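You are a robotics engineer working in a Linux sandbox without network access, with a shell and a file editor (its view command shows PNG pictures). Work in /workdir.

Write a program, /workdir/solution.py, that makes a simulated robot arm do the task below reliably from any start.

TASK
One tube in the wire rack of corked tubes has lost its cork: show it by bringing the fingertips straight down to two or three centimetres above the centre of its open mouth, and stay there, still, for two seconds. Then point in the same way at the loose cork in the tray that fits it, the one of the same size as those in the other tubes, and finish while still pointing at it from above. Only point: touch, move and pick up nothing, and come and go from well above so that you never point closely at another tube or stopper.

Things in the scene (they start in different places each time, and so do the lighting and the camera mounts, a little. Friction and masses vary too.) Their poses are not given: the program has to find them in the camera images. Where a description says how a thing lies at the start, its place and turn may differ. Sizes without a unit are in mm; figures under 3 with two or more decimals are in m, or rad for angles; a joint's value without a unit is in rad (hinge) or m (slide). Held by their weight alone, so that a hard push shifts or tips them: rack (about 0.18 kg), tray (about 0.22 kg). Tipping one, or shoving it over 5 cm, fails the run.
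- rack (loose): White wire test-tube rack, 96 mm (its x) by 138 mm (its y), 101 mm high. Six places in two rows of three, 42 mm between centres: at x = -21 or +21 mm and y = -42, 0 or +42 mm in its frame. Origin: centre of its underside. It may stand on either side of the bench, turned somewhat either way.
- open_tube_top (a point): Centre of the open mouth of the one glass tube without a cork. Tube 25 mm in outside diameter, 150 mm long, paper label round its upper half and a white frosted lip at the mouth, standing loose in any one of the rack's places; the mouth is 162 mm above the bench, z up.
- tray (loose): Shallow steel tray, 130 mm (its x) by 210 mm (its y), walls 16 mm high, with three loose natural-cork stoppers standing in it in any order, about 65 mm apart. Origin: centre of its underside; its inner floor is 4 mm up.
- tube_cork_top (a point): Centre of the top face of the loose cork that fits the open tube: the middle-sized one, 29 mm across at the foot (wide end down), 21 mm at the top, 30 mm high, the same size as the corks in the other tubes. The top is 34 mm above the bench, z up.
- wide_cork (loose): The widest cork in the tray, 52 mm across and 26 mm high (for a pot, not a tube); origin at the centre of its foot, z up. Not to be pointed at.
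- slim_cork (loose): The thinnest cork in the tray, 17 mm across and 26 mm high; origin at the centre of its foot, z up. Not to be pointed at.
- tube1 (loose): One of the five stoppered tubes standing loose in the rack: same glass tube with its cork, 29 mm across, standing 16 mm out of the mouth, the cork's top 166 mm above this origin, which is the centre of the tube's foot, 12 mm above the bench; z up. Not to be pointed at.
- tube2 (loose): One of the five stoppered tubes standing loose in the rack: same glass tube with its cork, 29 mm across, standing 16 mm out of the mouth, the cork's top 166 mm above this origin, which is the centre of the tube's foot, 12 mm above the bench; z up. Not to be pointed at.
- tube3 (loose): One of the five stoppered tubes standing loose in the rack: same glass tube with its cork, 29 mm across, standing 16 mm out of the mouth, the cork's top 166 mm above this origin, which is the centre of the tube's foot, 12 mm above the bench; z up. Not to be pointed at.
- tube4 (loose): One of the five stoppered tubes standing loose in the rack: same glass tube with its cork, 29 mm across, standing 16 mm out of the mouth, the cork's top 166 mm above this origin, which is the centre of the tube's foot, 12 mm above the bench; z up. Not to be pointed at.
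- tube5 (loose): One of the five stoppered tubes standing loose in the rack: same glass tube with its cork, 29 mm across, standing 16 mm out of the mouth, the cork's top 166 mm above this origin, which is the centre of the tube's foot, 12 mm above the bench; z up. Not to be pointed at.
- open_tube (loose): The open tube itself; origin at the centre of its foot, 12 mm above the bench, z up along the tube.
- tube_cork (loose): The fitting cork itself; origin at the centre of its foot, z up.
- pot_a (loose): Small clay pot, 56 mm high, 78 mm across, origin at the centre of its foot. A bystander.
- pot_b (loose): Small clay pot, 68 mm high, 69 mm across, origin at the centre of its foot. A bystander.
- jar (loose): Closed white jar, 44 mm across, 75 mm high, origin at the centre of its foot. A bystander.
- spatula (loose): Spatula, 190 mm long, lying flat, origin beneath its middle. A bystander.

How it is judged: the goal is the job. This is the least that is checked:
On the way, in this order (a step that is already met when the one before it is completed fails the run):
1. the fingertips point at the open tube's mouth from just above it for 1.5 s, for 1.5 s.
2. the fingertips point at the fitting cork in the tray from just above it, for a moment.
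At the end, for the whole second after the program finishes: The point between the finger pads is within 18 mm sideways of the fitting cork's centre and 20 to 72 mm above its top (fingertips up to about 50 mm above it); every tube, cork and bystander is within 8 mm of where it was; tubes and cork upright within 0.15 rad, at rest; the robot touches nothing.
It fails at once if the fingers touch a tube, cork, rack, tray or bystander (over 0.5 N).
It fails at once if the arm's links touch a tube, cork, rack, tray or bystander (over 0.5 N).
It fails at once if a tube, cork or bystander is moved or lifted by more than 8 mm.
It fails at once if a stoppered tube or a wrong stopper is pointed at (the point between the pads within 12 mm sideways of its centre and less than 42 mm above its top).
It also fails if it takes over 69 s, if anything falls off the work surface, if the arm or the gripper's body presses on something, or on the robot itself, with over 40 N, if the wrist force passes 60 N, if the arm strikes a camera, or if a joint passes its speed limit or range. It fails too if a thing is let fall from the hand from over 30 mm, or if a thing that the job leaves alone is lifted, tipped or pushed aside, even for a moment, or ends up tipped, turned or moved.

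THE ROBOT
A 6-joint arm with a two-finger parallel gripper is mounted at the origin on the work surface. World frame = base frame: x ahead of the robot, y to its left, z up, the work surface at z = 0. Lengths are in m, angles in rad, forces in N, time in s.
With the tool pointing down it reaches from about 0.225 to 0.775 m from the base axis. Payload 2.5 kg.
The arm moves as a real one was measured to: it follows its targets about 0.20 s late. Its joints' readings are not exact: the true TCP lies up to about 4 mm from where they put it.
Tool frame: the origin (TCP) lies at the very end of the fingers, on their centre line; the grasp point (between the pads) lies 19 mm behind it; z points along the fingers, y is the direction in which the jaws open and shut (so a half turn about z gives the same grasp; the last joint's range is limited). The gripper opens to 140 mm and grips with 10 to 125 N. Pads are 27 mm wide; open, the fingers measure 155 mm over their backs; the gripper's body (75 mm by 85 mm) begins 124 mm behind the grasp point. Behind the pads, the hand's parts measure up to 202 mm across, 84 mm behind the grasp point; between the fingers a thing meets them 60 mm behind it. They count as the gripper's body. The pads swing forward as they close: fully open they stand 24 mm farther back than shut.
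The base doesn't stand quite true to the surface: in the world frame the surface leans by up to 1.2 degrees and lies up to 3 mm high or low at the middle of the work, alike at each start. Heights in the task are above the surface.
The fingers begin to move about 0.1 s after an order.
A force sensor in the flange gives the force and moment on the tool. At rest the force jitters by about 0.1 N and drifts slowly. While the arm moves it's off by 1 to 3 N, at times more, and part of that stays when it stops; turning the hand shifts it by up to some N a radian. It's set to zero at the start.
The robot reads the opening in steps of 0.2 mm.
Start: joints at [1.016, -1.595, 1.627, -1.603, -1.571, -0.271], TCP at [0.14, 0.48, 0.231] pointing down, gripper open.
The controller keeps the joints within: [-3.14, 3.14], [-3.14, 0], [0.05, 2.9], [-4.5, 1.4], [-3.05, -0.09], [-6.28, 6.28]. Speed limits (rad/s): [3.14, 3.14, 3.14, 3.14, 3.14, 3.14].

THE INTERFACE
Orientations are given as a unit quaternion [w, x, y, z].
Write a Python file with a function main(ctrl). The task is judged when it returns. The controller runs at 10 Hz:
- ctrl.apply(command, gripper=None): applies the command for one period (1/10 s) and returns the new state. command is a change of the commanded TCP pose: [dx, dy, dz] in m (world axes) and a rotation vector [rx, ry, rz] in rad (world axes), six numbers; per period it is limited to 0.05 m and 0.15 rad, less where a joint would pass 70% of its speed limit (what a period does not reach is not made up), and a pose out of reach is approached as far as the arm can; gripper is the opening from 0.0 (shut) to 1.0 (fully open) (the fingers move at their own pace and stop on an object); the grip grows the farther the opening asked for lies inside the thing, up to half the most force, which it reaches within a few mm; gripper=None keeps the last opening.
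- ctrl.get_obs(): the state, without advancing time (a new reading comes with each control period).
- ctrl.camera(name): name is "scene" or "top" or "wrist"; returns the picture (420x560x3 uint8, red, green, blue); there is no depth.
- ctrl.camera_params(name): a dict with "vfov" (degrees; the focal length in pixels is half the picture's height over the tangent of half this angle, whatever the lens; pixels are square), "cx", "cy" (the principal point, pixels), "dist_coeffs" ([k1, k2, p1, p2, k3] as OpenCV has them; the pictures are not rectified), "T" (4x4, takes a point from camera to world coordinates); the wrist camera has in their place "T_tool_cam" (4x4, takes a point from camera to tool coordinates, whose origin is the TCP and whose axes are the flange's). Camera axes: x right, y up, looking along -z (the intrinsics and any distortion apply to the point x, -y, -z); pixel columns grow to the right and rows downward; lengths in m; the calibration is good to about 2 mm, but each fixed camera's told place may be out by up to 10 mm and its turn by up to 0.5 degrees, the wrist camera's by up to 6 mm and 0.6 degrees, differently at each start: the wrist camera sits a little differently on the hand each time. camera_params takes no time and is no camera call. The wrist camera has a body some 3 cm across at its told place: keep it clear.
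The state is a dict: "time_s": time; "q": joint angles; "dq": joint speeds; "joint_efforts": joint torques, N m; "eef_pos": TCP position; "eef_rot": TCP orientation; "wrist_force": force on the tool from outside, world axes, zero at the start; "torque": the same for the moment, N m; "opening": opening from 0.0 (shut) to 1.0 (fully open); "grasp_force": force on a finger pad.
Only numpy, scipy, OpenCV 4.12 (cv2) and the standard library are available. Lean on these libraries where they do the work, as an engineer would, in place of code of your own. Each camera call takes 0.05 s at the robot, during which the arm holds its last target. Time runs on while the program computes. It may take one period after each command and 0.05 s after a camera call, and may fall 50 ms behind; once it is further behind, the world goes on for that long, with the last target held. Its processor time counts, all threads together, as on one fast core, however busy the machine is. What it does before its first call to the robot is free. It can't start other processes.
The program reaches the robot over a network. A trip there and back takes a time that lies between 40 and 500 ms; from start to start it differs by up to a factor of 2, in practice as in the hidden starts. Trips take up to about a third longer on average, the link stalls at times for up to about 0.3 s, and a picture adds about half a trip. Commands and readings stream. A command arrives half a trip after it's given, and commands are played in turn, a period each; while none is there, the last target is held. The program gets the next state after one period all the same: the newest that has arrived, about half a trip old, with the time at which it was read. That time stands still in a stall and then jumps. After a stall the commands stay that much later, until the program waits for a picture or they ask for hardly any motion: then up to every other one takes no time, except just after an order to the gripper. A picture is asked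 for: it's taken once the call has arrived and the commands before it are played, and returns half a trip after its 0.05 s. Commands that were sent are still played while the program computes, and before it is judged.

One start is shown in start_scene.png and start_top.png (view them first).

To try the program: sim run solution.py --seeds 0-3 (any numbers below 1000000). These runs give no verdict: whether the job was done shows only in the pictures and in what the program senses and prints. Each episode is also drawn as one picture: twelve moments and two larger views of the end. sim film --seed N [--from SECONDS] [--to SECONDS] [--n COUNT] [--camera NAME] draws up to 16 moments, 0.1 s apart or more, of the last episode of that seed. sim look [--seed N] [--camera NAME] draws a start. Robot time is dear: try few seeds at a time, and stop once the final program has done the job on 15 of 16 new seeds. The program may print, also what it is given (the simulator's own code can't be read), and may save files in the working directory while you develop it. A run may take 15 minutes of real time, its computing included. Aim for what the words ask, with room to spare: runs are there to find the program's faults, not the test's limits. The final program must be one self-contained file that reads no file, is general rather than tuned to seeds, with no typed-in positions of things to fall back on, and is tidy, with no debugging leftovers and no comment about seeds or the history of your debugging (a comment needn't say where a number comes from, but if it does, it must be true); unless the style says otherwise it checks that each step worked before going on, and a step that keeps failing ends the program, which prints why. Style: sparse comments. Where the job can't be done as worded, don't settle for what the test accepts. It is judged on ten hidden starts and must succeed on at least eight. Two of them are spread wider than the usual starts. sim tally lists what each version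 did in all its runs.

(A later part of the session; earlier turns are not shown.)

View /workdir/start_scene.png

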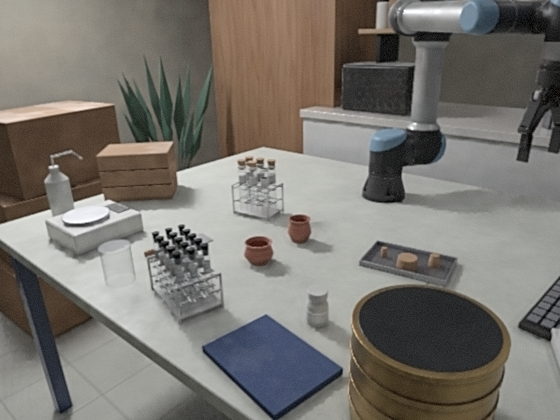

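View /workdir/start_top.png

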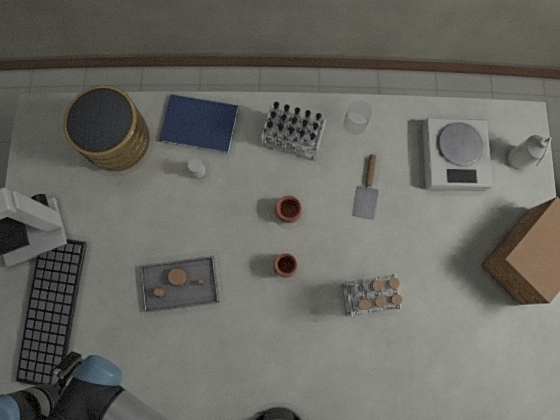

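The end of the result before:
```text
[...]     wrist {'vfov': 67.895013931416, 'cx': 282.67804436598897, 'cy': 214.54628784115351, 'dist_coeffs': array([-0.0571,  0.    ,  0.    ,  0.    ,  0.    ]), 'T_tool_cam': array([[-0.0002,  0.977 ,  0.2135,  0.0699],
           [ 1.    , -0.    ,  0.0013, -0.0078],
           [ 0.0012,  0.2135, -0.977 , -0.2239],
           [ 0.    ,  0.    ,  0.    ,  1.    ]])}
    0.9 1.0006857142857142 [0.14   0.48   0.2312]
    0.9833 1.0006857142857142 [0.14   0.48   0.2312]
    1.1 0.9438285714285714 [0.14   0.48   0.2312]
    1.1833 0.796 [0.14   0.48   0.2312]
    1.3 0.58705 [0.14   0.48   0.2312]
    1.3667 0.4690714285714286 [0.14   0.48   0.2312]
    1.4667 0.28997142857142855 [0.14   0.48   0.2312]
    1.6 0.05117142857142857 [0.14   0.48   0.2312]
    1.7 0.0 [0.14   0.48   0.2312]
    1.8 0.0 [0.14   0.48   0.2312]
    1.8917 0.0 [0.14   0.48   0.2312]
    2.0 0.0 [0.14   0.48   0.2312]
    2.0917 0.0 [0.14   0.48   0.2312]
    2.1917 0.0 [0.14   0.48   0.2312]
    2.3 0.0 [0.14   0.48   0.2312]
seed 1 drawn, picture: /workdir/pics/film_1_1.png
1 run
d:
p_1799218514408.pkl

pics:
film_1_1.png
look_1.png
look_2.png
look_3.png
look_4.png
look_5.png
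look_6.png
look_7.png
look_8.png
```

```bash
cd /workdir; python3 -c "
import cv2,numpy as np,pickle,glob
D=pickle.load(open(glob.glob('d/p_*')[0],'rb'))
a=np.hstack([D['wrist'][1],D['w2']])[:,:,::-1]
cv2.imwrite('m.png',cv2.resize(a,None,fx=1.5,fy=1.5))"
```

View /workdir/m.png

View /workdir/pics/film_1_1.png

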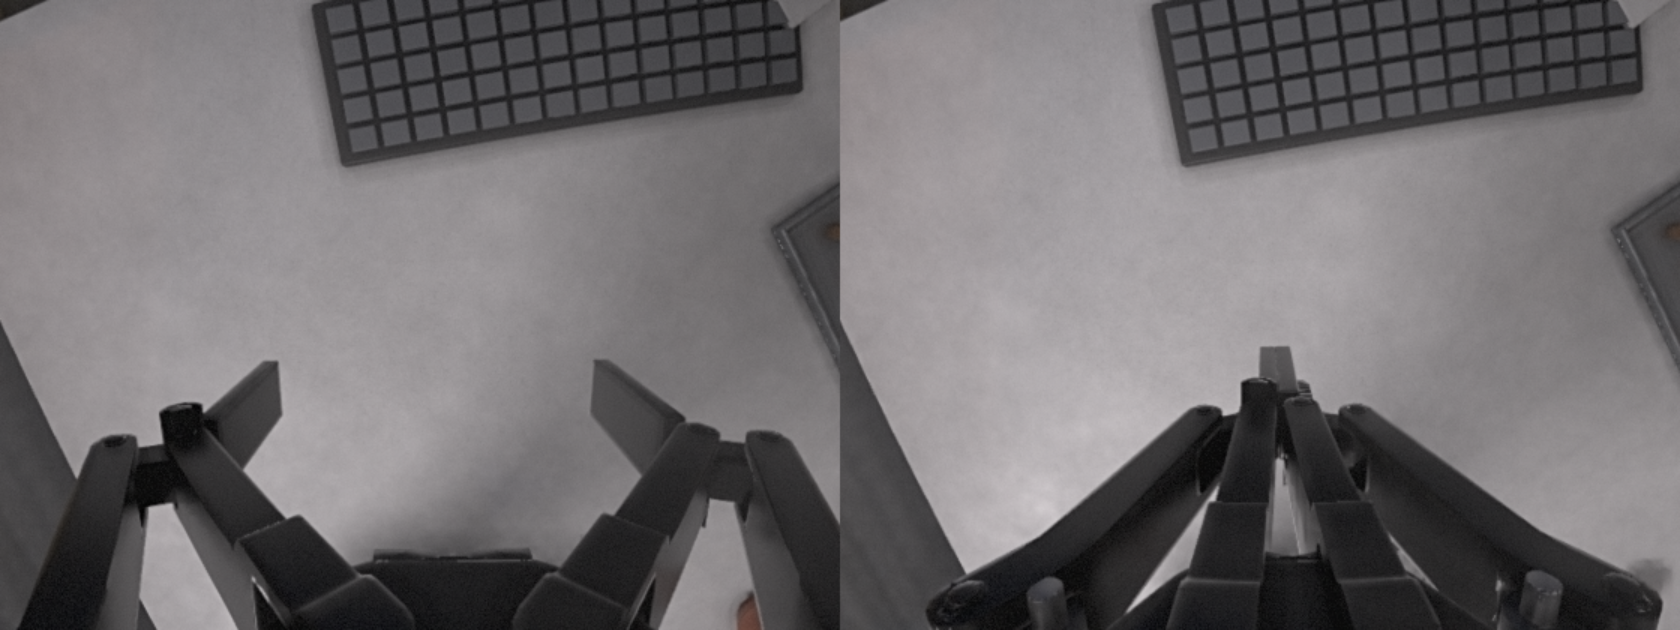

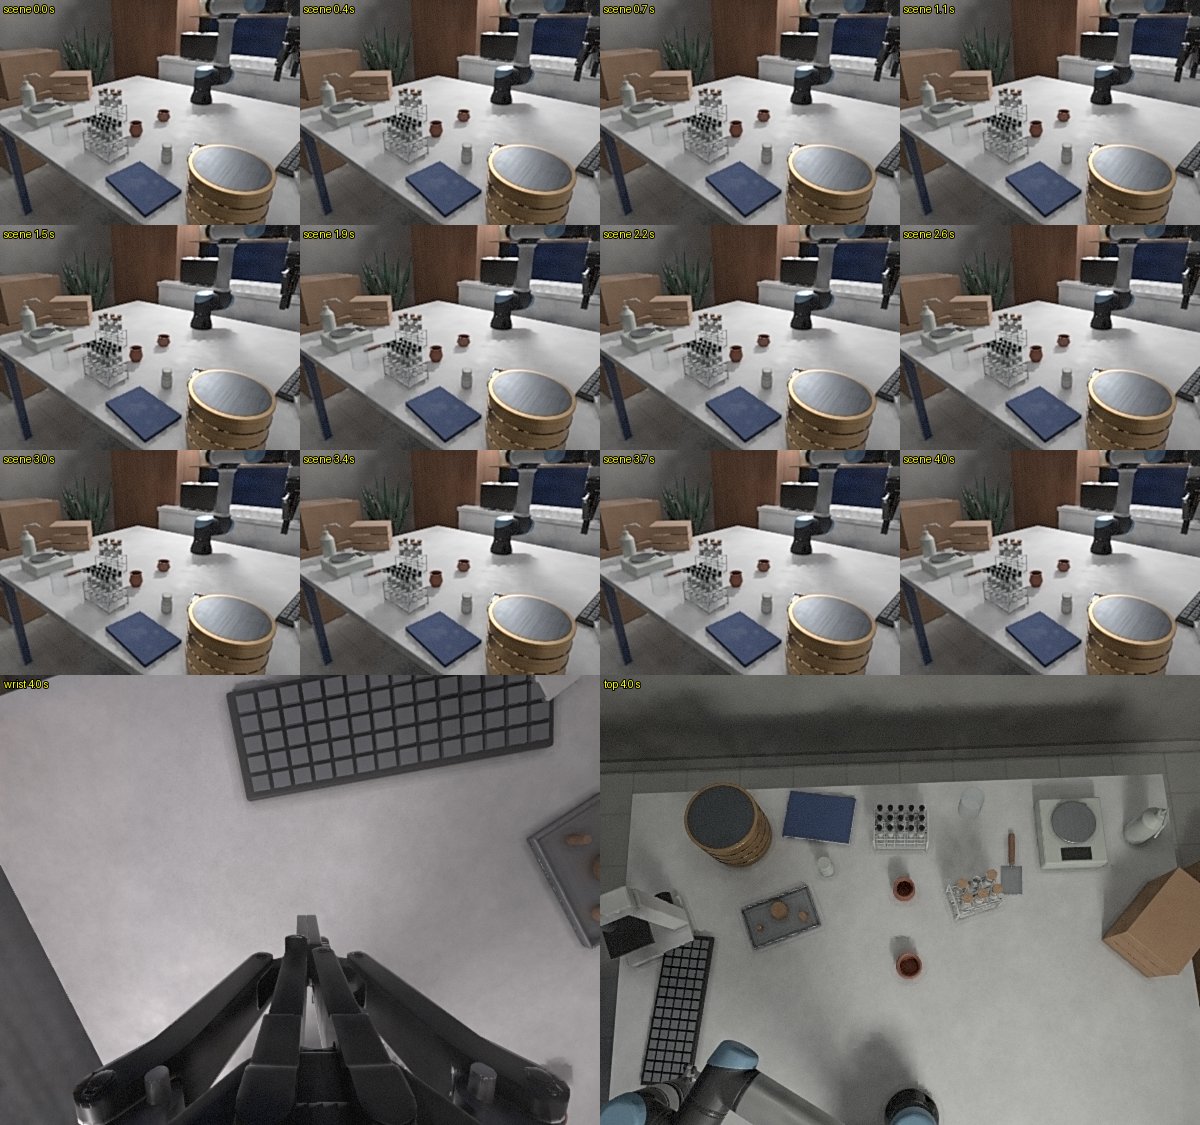

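```bash
cd /workdir; for s in 7 8 9 10 11 12 13 14 15 16; do sim look --seed $s --camera top >/dev/null; done; python3 -c "
import cv2,numpy as np
ids=list(range(1,7))+list(range(9,19))
T=[];U=[]
for i in ids:
    im=cv2.imread(f'pics/look_{i}.png')[130:340,90:480]
    f=cv2.GaussianBlur(im.astype(np.float32),(0,0),0.8)+1
    L=np.log(f); L-=np.median(L.reshape(-1,3),0)
    rb=L[...,2]-L[...,0]; rg=L[...,2]-L[...,1]
    T.append(im); U.append(np.dstack([np.clip(rb*300,0,255),np.clip(rb*300,0,255),np.clip(rg*400,0,255)]).astype(np.uint8))
g=lambda I:np.vstack([np.hstack(I[k:k+4]) for k in range(0,16,4)])
cv2.imwrite('m.png',np.vstack([g(T),g(U)]))"
```

View /workdir/m.png

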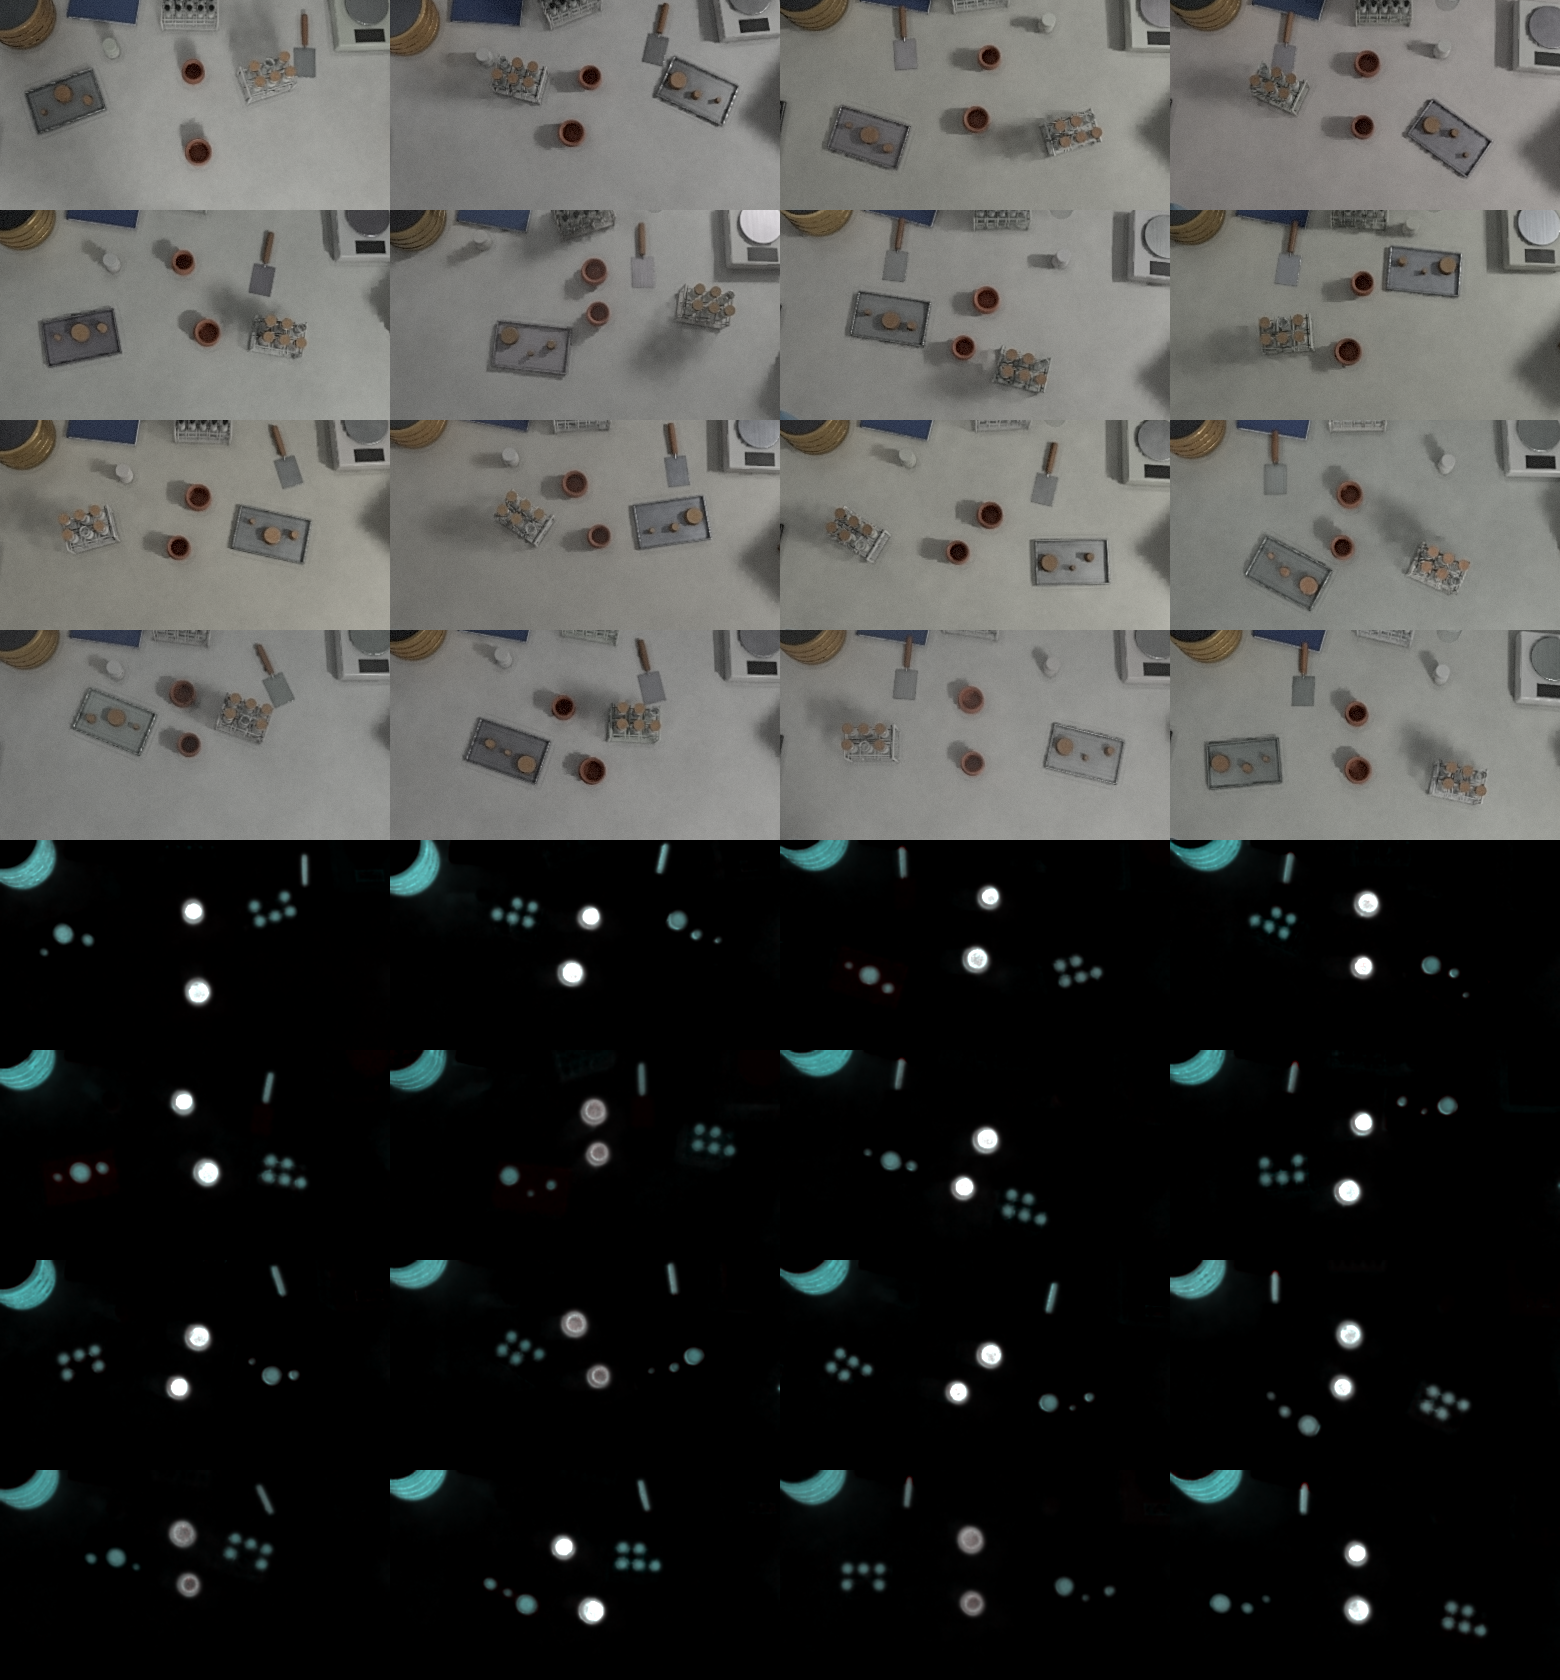

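```bash
cd /workdir; cat > base.py <<'E'
import itertools

import cv2
import numpy as np
from scipy import ndimage
from scipy.optimize import least_squares
from scipy.spatial.transform import Rotation

PLACES = np.array([(x, y) for x in (-0.021, 0.021) for y in (-0.042, 0.0, 0.042)])
MOUTH_Z, STOPPER_Z, CORK_Z = 0.162, 0.178, 0.034
TRAVEL_Z = 0.31
PERIOD = 0.1


class Failure(Exception):
    pass


class View:
    def __init__(self, image, params, pose):
        self.image = image
        f = image.shape[0] / 2 / np.tan(np.radians(params["vfov"]) / 2)
        self.K = np.array([[f, 0, params["cx"]], [0, f, params["cy"]], [0, 0, 1]])
        self.dist = np.asarray(params["dist_coeffs"], float)
        self.R = pose[:3, :3] @ np.diag([1.0, -1.0, -1.0])
        self.origin = pose[:3, 3].copy()

    def project(self, points):
        local = (np.reshape(points, (-1, 3)) - self.origin) @ self.R
        return cv2.projectPoints(local, np.zeros(3), np.zeros(3), self.K, self.dist)[0][:, 0]

    def rays(self, pixels):
        xy = cv2.undistortPoints(np.reshape(pixels, (-1, 1, 2)).astype(float), self.K, self.dist)[:, 0]
        return np.c_[xy, np.ones(len(xy))] @ self.R.T

    def on_plane(self, pixels, z):
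        rays = self.rays(pixels)
        return self.origin + rays * ((z - self.origin[2]) / rays[:, 2:])


def cork_blobs(view):
    log = np.log(cv2.GaussianBlur(view.image.astype(np.float32), (0, 0), 0.8) + 4)
    log -= np.median(log[::4, ::4].reshape(-1, 3), axis=0)
    warm, red = log[..., 0] - log[..., 2], log[..., 0] - log[..., 1]
    smooth = cv2.GaussianBlur(warm, (0, 0), 1.5)
    return warm, red, smooth


def top_blobs(view):
    warm, red, smooth = cork_blobs(view)
    labels, n = ndimage.label(smooth > 0.1)
    out = []
    peak = cv2.GaussianBlur(warm, (0, 0), 2.5)
    for v, u in np.argwhere((peak == ndimage.maximum_filter(peak, 11)) & (peak > 0.07)):
        r = 15
        if not (r <= u < 560 - r and r <= v < 420 - r):
            continue
        w = warm[v-r:v+r+1, u-r:u+r+1]
        lab, _ = ndimage.label(w > 0.6 * smooth[v, u])
        if not lab[r, r]:
            continue
        m = lab == lab[r, r]
        if m[0].any() or m[-1].any() or m[:, 0].any() or m[:, -1].any():
            continue
        yy, xx = np.nonzero(m)
        c = np.array([xx.mean() + u - r, yy.mean() + v - r])
        ev = np.linalg.eigvalsh(np.cov(xx, yy) + 0.1 * np.eye(2)) if len(xx) > 3 else np.array([.1, 1])
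        hue = red[v-r:v+r+1, u-r:u+r+1][m].mean() / w[m].mean()
        p = view.on_plane(c, 0.03)[0]
        d = 2 * np.sqrt(m.sum() / np.pi) * ((p - view.origin) @ view.R[:, 2]) / view.K[0, 0]
        if 0.2 < np.hypot(*p[:2]) < 0.85 and np.sqrt(ev[1] / ev[0]) < 2 and all(np.linalg.norm(c - o[0]) > 4 for o in out):
            out.append((c, d, hue, smooth[v, u], np.sqrt(ev[1] / ev[0])))
    return out


def fit_places(xy):
    best = None
    for i, j in itertools.permutations(range(len(xy)), 2):
        d = xy[j] - xy[i]
        if abs(np.linalg.norm(d) - 0.084) > 0.015:
            continue
        ey = d / np.linalg.norm(d)
        ex = np.array([ey[1], -ey[0]])
        grid = (xy[i] + xy[j]) / 2 + (PLACES - PLACES[1]) @ np.array([ex, ey])
        gaps = np.linalg.norm(grid[:, None] - xy, axis=2)
        near = gaps.min(1)
        if (near < 0.013).sum() == 5:
            cost = np.sort(near)[:5].sum()
            if best is None or cost < best[0]:
                best = cost, grid, near.argmax(), np.delete(gaps.argmin(1), near.argmax())
    return best


def find_top(view):
    B = [b for b in top_blobs(view) if b[2] < 0.72]
    px = np.array([b[0] for b in B]); d = np.array([b[1] for b in B])
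    _, grid, k, used = fit_places(view.on_plane(px, STOPPER_Z - 0.003)[:, :2])
    rest = [i for i in range(len(B)) if i not in used]
    xy = view.on_plane(px, 0.022)[:, :2]
    best = None
    for a, b, c in itertools.permutations(rest, 3):
        cost = (np.linalg.norm(xy[a]-xy[b])-0.065)**2 + (np.linalg.norm(xy[c]-xy[b])-0.065)**2 + (np.linalg.norm(xy[a]-xy[c])-0.13)**2 + ((np.sort(d[[a,b,c]])-[0.017,0.029,0.052])**2).sum()
        if best is None or cost < best[0]:
            best = cost, sorted((a, b, c), key=lambda i: d[i])
    return grid, k, xy[best[1]], d[best[1]], best[0] ** .5


def tool_pose(obs):
    T = np.eye(4)
    T[:3, :3] = Rotation.from_quat(np.roll(obs["eef_rot"], -1)).as_matrix()
    T[:3, 3] = obs["eef_pos"]
    return T


def down(yaw):
    return Rotation.from_euler("xz", [np.pi, yaw])


class Arm:
    def __init__(self, ctrl):
        self.ctrl = ctrl
        T = tool_pose(ctrl.get_obs())
        self.pos, self.rot = T[:3, 3], Rotation.from_matrix(T[:3, :3])

    def step(self, pos, rot, gripper=None):
        cmd = np.r_[pos - self.pos, (rot * self.rot.inv()).as_rotvec()]
        self.pos, self.rot = pos, rot
        return self.ctrl.apply(cmd, gripper)

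    def move(self, pos, yaw, speed=0.3):
        p0, r0 = self.pos, self.rot
        pos = np.asarray(pos, float)
        turn = (down(yaw) * r0.inv()).as_rotvec()
        polar = lambda p: np.array([np.hypot(p[0], p[1]), np.arctan2(p[1], p[0]), p[2]])
        a, b = polar(p0), polar(pos)
        n = int(np.ceil(max(np.linalg.norm(pos - p0) / speed, np.linalg.norm(turn) / 0.8, abs(b[1]-a[1]) / 0.7) / PERIOD)) + 4
        for t in np.arange(1, n + 1) / n:
            s = t * t * (3 - 2 * t)
            r, th, z = a + s * (b - a)
            self.step(np.array([r * np.cos(th), r * np.sin(th), z]), Rotation.from_rotvec(s * turn) * r0)

    def hold(self, n, gripper=None):
        for _ in range(n):
            o = self.ctrl.apply(np.zeros(6), gripper)
        return o
E
cat base.py > collect.py; cat >> collect.py <<'E'
import pickle, time
def main(ctrl):
    np.set_printoptions(precision=4,suppress=True,linewidth=200)
    arm=Arm(ctrl); D={'views':[]}
    p=ctrl.camera_params('top'); im=ctrl.camera('top'); D['top']=(im,p); D['wp']=ctrl.camera_params('wrist')
    D['scene']=(ctrl.camera('scene'),ctrl.camera_params('scene'))
    grid,k,corks,d,c=find_top(View(im,p,p['T'])); print(grid[k],corks[1],d,c)
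    D['mouth']=grid[k]; D['corks']=corks; D['grid']=grid; D['k']=k
    def snap(tag):
        tr=[]
        for i in range(9):
            o=arm.hold(1); tr.append(round(1000*np.linalg.norm(o['eef_pos']-arm.pos),1))
        im=ctrl.camera('wrist'); o=arm.hold(1)
        print(tag,round(o['time_s'],1),[float(x) for x in tr],(o['eef_pos']-arm.pos)*1000)
        D['views'].append((tag,im,o))
    snap('start')
    arm.move([*arm.pos[:2],TRAVEL_Z],np.arctan2(arm.pos[1],arm.pos[0]))
    for tag,xy,z in (('rack',grid[k],MOUTH_Z),('tray',corks[1],CORK_Z)):
        yaw=np.arctan2(xy[1],xy[0]); er=np.array([np.cos(yaw),np.sin(yaw)]); et=np.array([-er[1],er[0]])
        arm.move([*(xy-0.06*er+0.07*et),TRAVEL_Z],yaw)
        arm.move([*(xy-0.06*er+0.07*et),z+0.10],yaw); snap(tag)
        arm.move([*(xy-0.06*er-0.07*et),z+0.10],yaw); snap(tag)
        arm.move([*(xy-0.06*er),z+0.10],yaw); snap(tag)
        arm.move([*(xy),z+0.08],yaw); snap(tag)
        arm.hold(5,0.0); snap(tag+'shut')
        arm.hold(1,1.0)
        arm.move([*(xy),TRAVEL_Z],yaw)
    pickle.dump(D,open('d/c_%d.pkl'%(time.time()*1000),'wb'))
E
python3 - <<'E'
from base import *
import pickle,glob
np.set_printoptions(precision=3,suppress=True,linewidth=200)
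p=pickle.load(open(glob.glob('d/p_*')[0],'rb'))['top'][0]
for i in list(range(1,7))+list(range(9,19)):
    v=View(cv2.imread(f'pics/look_{i}.png')[:,:,::-1].copy(),p,p['T'])
    B=top_blobs(v)
    print(i,[(int(b[1]*1000),round(float(b[2]),2)) for b in B])
    g,k,c,d,cost=find_top(v); print('   ',g[k],k,c[1],d,round(cost,3))
E
```

```text
1 [(26, 0.47), (26, 0.47), (44, 0.7), (26, 0.47), (26, 0.47), (26, 0.47), (46, 0.47), (25, 0.48), (18, 0.49)]
    [ 0.623 -0.186] 4 [0.567 0.314] [0.018 0.025 0.047] 0.015
2 [(26, 0.5), (25, 0.51), (27, 0.51), (44, 0.75), (26, 0.51), (48, 0.51), (26, 0.5), (23, 0.52), (15, 0.58)]
    [0.644 0.223] 5 [ 0.557 -0.307] [0.016 0.023 0.048] 0.008
3 [(45, 0.7), (27, 0.57), (18, 0.74), (27, 0.56), (27, 0.56), (44, 0.57), (27, 0.57), (28, 0.56), (23, 0.62)]
    [ 0.474 -0.283] 3 [0.466 0.309] [0.024 0.045 0.046] 0.431
4 [(54, 0.74), (25, 0.52), (24, 0.5), (25, 0.51), (27, 0.49), (26, 0.49), (47, 0.78), (45, 0.53), (22, 0.57)]
Traceback (most recent call last):
  File "<stdin>", line 9, in <module>
  File "/workdir/base.py", line 105, in find_top
    return grid, k, xy[best[1]], d[best[1]], best[0] ** .5
                       ~~~~^^^
TypeError: 'NoneType' object is not subscriptable
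```

```bash
cd /workdir; python3 - <<'E'
s=open('base.py').read()
a=s.index('def find_top'); b=s.index('def tool_pose')
s=s[:a]+'''def find_top(view):
    B = top_blobs(view)
    px = np.array([b[0] for b in B]); d = np.array([b[1] for b in B]); hue = np.array([b[2] for b in B])
    _, grid, k, used = fit_places(view.on_plane(px, STOPPER_Z - 0.003)[:, :2])
    rest = [i for i in range(len(B)) if i not in used]
    xy = view.on_plane(px, 0.025)[:, :2]
    best = None
    for a, b in itertools.permutations(rest, 2):
        g = np.linalg.norm(xy[a]-xy[b])
        cost = (min(abs(g-.065),abs(g-.13))/.012)**2 + ((d[a]-.047)/.005)**2 + ((d[b]-.024)/.003)**2 + (((hue[[a,b]]-hue[used].mean())/.08)**2).sum()
        if best is None or cost < best[0]:
            best = cost, [a, b]
    return grid, k, xy[best[1]], d[best[1]], best[0]


'''+s[b:]
old=open('base.py').read()
open('base.py','w').write(s)
c=open('collect.py').read(); open('collect.py','w').write(s+c[len(old):])
E
python3 - <<'E'
from base import *
import pickle,glob
np.set_printoptions(precision=3,suppress=True,linewidth=200)
p=pickle.load(open(glob.glob('d/p_*')[0],'rb'))['top'][0]
for i in list(range(1,7))+list(range(9,19)):
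    v=View(cv2.imread(f'pics/look_{i}.png')[:,:,::-1].copy(),p,p['T'])
    g,k,c,d,cost=find_top(v); print(i,g[k],k,c[1],d,round(cost,3))
E
sim run collect.py --seeds 1-3
```

```text
1 [ 0.623 -0.186] 4 [0.566 0.313] [0.047 0.025] 0.643
2 [0.644 0.223] 5 [ 0.557 -0.307] [0.048 0.023] 0.208
3 [ 0.474 -0.283] 3 [0.427 0.257] [0.045 0.024] 0.657
4 [0.629 0.273] 5 [ 0.451 -0.235] [0.046 0.022] 1.216
5 [ 0.475 -0.261] 3 [0.513 0.273] [0.046 0.025] 0.506
6 [ 0.553 -0.368] 3 [0.459 0.108] [0.045 0.024] 1.715
9 [ 0.388 -0.158] 3 [0.515 0.19 ] [0.046 0.025] 0.428
10 [0.508 0.223] 4 [ 0.691 -0.102] [0.046 0.022] 1.074
11 [0.513 0.296] 1 [ 0.5   -0.267] [0.046 0.023] 0.167
12 [0.514 0.151] 5 [ 0.523 -0.241] [0.044 0.023] 0.842
13 [0.479 0.307] 5 [ 0.436 -0.306] [0.045 0.022] 2.042
14 [ 0.366 -0.212] 5 [0.418 0.238] [0.046 0.024] 1.178
15 [ 0.552 -0.119] 4 [0.599 0.304] [0.044 0.024] 0.824
16 [ 0.574 -0.172] 3 [0.525 0.278] [0.045 0.026] 1.753
17 [0.501 0.296] 1 [ 0.48  -0.369] [0.044 0.023] 0.507
18 [ 0.404 -0.283] 3 [0.459 0.343] [0.045 0.024] 1.53
seed 1: ran (31.62 s)
  peaks (forces smoothed over 0.04 s; joint_speed as a share of its limit): {'wrist_N': 0.93, 'joint_speed': 0.23}
  printed:
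    [ 0.6219 -0.1857] [0.567  0.3127] [0.046  0.0246] 0.5275406525787797
    start 1.8 [0.0, 0.0, 0.0, 0.0, 0.0, 0.0, 0.0, 0.0, 0.0] [0.0085 0.0028 0.0048]
    rack 7.3 [20.1, 11.5, 6.3, 2.4, 0.7, 0.2, 0.1, 0.0, 0.0] [ 0.0041 -0.0395  0.0056]
    rack 9.6 [30.7, 17.7, 7.6, 2.5, 1.0, 0.3, 0.1, 0.0, 0.0] [-0.003  -0.0057 -0.0029]
    rack 11.6 [22.6, 11.0, 4.9, 1.9, 0.7, 0.3, 0.1, 0.0, 0.0] [ 0.0101 -0.011   0.0239]
    rack 13.6 [22.2, 11.3, 4.9, 1.9, 0.8, 0.2, 0.1, 0.0, 0.1] [ 0.0008 -0.0213  0.0044]
    rackshut 15.4 [0.0, 0.0, 0.0, 0.1, 0.0, 0.0, 0.0, 0.0, 0.0] [ 0.0155 -0.0058 -0.0002]
    tray 20.9 [34.9, 17.1, 7.2, 3.5, 1.1, 0.4, 0.1, 0.0, 0.0] [-0.0224  0.0208 -0.023 ]
    tray 23.1 [32.2, 17.7, 7.1, 2.9, 1.1, 0.4, 0.2, 0.0, 0.0] [ 0.0261 -0.0078  0.0117]
    tray 25.1 [22.3, 11.6, 5.3, 2.0, 0.7, 0.3, 0.1, 0.1, 0.1] [ 0.0131 -0.0162  0.0216]
    tray 27.1 [21.4, 10.7, 5.3, 2.1, 0.7, 0.3, 0.1, 0.1, 0.0] [-0.0007  0.0097 -0.0045]
    trayshut 28.9 [0.0, 0.0, 0.0, 0.0, 0.1, 0.0, 0.0, 0.0, 0.0] [-0.0114 -0.0426 -0.019 ]
seed 2: ran (30.02 s)
  peaks (forces smoothed over 0.04 s; joint_speed as a share of its limit): {'wrist_N': 1.26, 'joint_speed': 0.21}
  printed:
    [0.6697 0.2026] [ 0.5533 -0.3265] [0.0486 0.0231] 0.28612689595701146
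    start 1.7 [0.0, 0.0, 0.1, 0.0, 0.0, 0.1, 0.0, 0.0, 0.0] [0.0011 0.0112 0.0234]
    rack 6.4 [17.6, 8.4, 3.4, 1.5, 0.6, 0.2, 0.1, 0.1, 0.0] [ 0.0338 -0.0077  0.0323]
    rack 8.6 [29.3, 12.7, 5.1, 2.4, 0.7, 0.3, 0.1, 0.1, 0.1] [ 0.0214  0.0001 -0.0051]
    rack 10.5 [19.5, 11.0, 4.2, 2.2, 0.6, 0.2, 0.1, 0.0, 0.0] [0.0141 0.023  0.041 ]
    rack 12.5 [18.6, 8.7, 3.5, 1.3, 0.5, 0.2, 0.1, 0.0, 0.0] [0.0351 0.0236 0.0463]
    rackshut 14.3 [0.0, 0.1, 0.1, 0.0, 0.0, 0.1, 0.0, 0.1, 0.0] [0.0191 0.0261 0.0203]
    tray 19.4 [40.6, 23.5, 9.9, 4.5, 1.4, 0.6, 0.2, 0.1, 0.1] [ 0.0191 -0.0196  0.0514]
    tray 21.6 [26.5, 13.0, 5.3, 2.1, 0.7, 0.2, 0.1, 0.1, 0.0] [0.0326 0.0125 0.0102]
    tray 23.6 [18.6, 9.6, 3.3, 1.3, 0.5, 0.1, 0.1, 0.0, 0.0] [0.0175 0.0071 0.0076]
    tray 25.6 [17.7, 8.6, 3.6, 1.4, 0.5, 0.2, 0.1, 0.0, 0.0] [0.0418 0.0124 0.0306]
    trayshut 27.3 [0.0, 0.0, 0.1, 0.1, 0.0, 0.0, 0.0, 0.0, 0.1] [-0.0126  0.0083  0.0043]
seed 3: ran (30.97 s)
  peaks (forces smoothed over 0.04 s; joint_speed as a share of its limit): {'wrist_N': 0.93, 'joint_speed': 0.27}
  printed:
    [ 0.483 -0.289] [0.3985 0.2475] [0.0448 0.0236] 0.5618182306410197
    start 1.6 [0.1, 0.0, 0.0, 0.0, 0.0, 0.0, 0.1, 0.0, 0.0] [ 0.0265 -0.034   0.0068]
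    rack 7.2 [16.0, 8.4, 2.9, 1.2, 0.4, 0.1, 0.1, 0.0, 0.0] [0.0517 0.0125 0.0253]
    rack 9.4 [33.8, 16.7, 6.6, 2.5, 0.9, 0.3, 0.2, 0.1, 0.0] [ 0.0246 -0.0252  0.037 ]
    rack 11.3 [16.7, 9.0, 3.4, 1.2, 0.5, 0.2, 0.1, 0.0, 0.0] [ 0.0355  0.0091 -0.0146]
    rack 13.3 [17.8, 8.2, 3.3, 1.5, 0.5, 0.2, 0.1, 0.0, 0.0] [ 0.0318  0.0048 -0.0211]
    rackshut 14.9 [0.1, 0.0, 0.0, 0.1, 0.0, 0.0, 0.0, 0.0, 0.0] [0.0352 0.0291 0.0171]
    tray 20.5 [30.8, 16.3, 6.8, 2.6, 0.9, 0.3, 0.2, 0.1, 0.0] [ 0.0457 -0.01    0.0279]
    tray 22.7 [22.6, 10.4, 4.1, 1.5, 0.6, 0.2, 0.1, 0.0, 0.0] [ 0.0018  0.0189 -0.0101]
    tray 24.6 [18.6, 9.0, 3.6, 1.2, 0.5, 0.2, 0.1, 0.0, 0.0] [ 0.0176 -0.0038 -0.002 ]
    tray 26.6 [17.8, 7.9, 3.2, 1.3, 0.5, 0.1, 0.1, 0.0, 0.0] [ 0.0125 -0.0319 -0.0211]
    trayshut 28.3 [0.1, 0.1, 0.1, 0.0, 0.0, 0.0, 0.0, 0.0, 0.0] [-0.0065 -0.0005 -0.0124]
seed 1 drawn, picture: /workdir/pics/film_4_1.png
seed 2 drawn, picture: /workdir/pics/film_4_2.png
seed 3 drawn, picture: /workdir/pics/film_4_3.png
3 run
```

```bash
cd /workdir; python3 -c "
import cv2,numpy as np,pickle,glob
R=[]
for f in sorted(glob.glob('d/c_*')):
    V=[v[1] for v in pickle.load(open(f,'rb'))['views']]
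    R.append([V[i] for i in (1,4,5,6)])
cv2.imwrite('m.png',np.vstack([np.hstack(r) for r in R])[:,:,::-1])
R=[]
for f in sorted(glob.glob('d/c_*')):
    V=[v[1] for v in pickle.load(open(f,'rb'))['views']]
    R.append([cv2.resize(V[i][y:y+160,200:380],None,fx=2.7,fy=2.7,interpolation=cv2.INTER_CUBIC) for i,y in ((3,70),(4,140),(8,70),(9,140))])
cv2.imwrite('m2.png',np.vstack([np.hstack(r) for r in R])[:,:,::-1])"
```

View /workdir/m.png

View /workdir/m2.png

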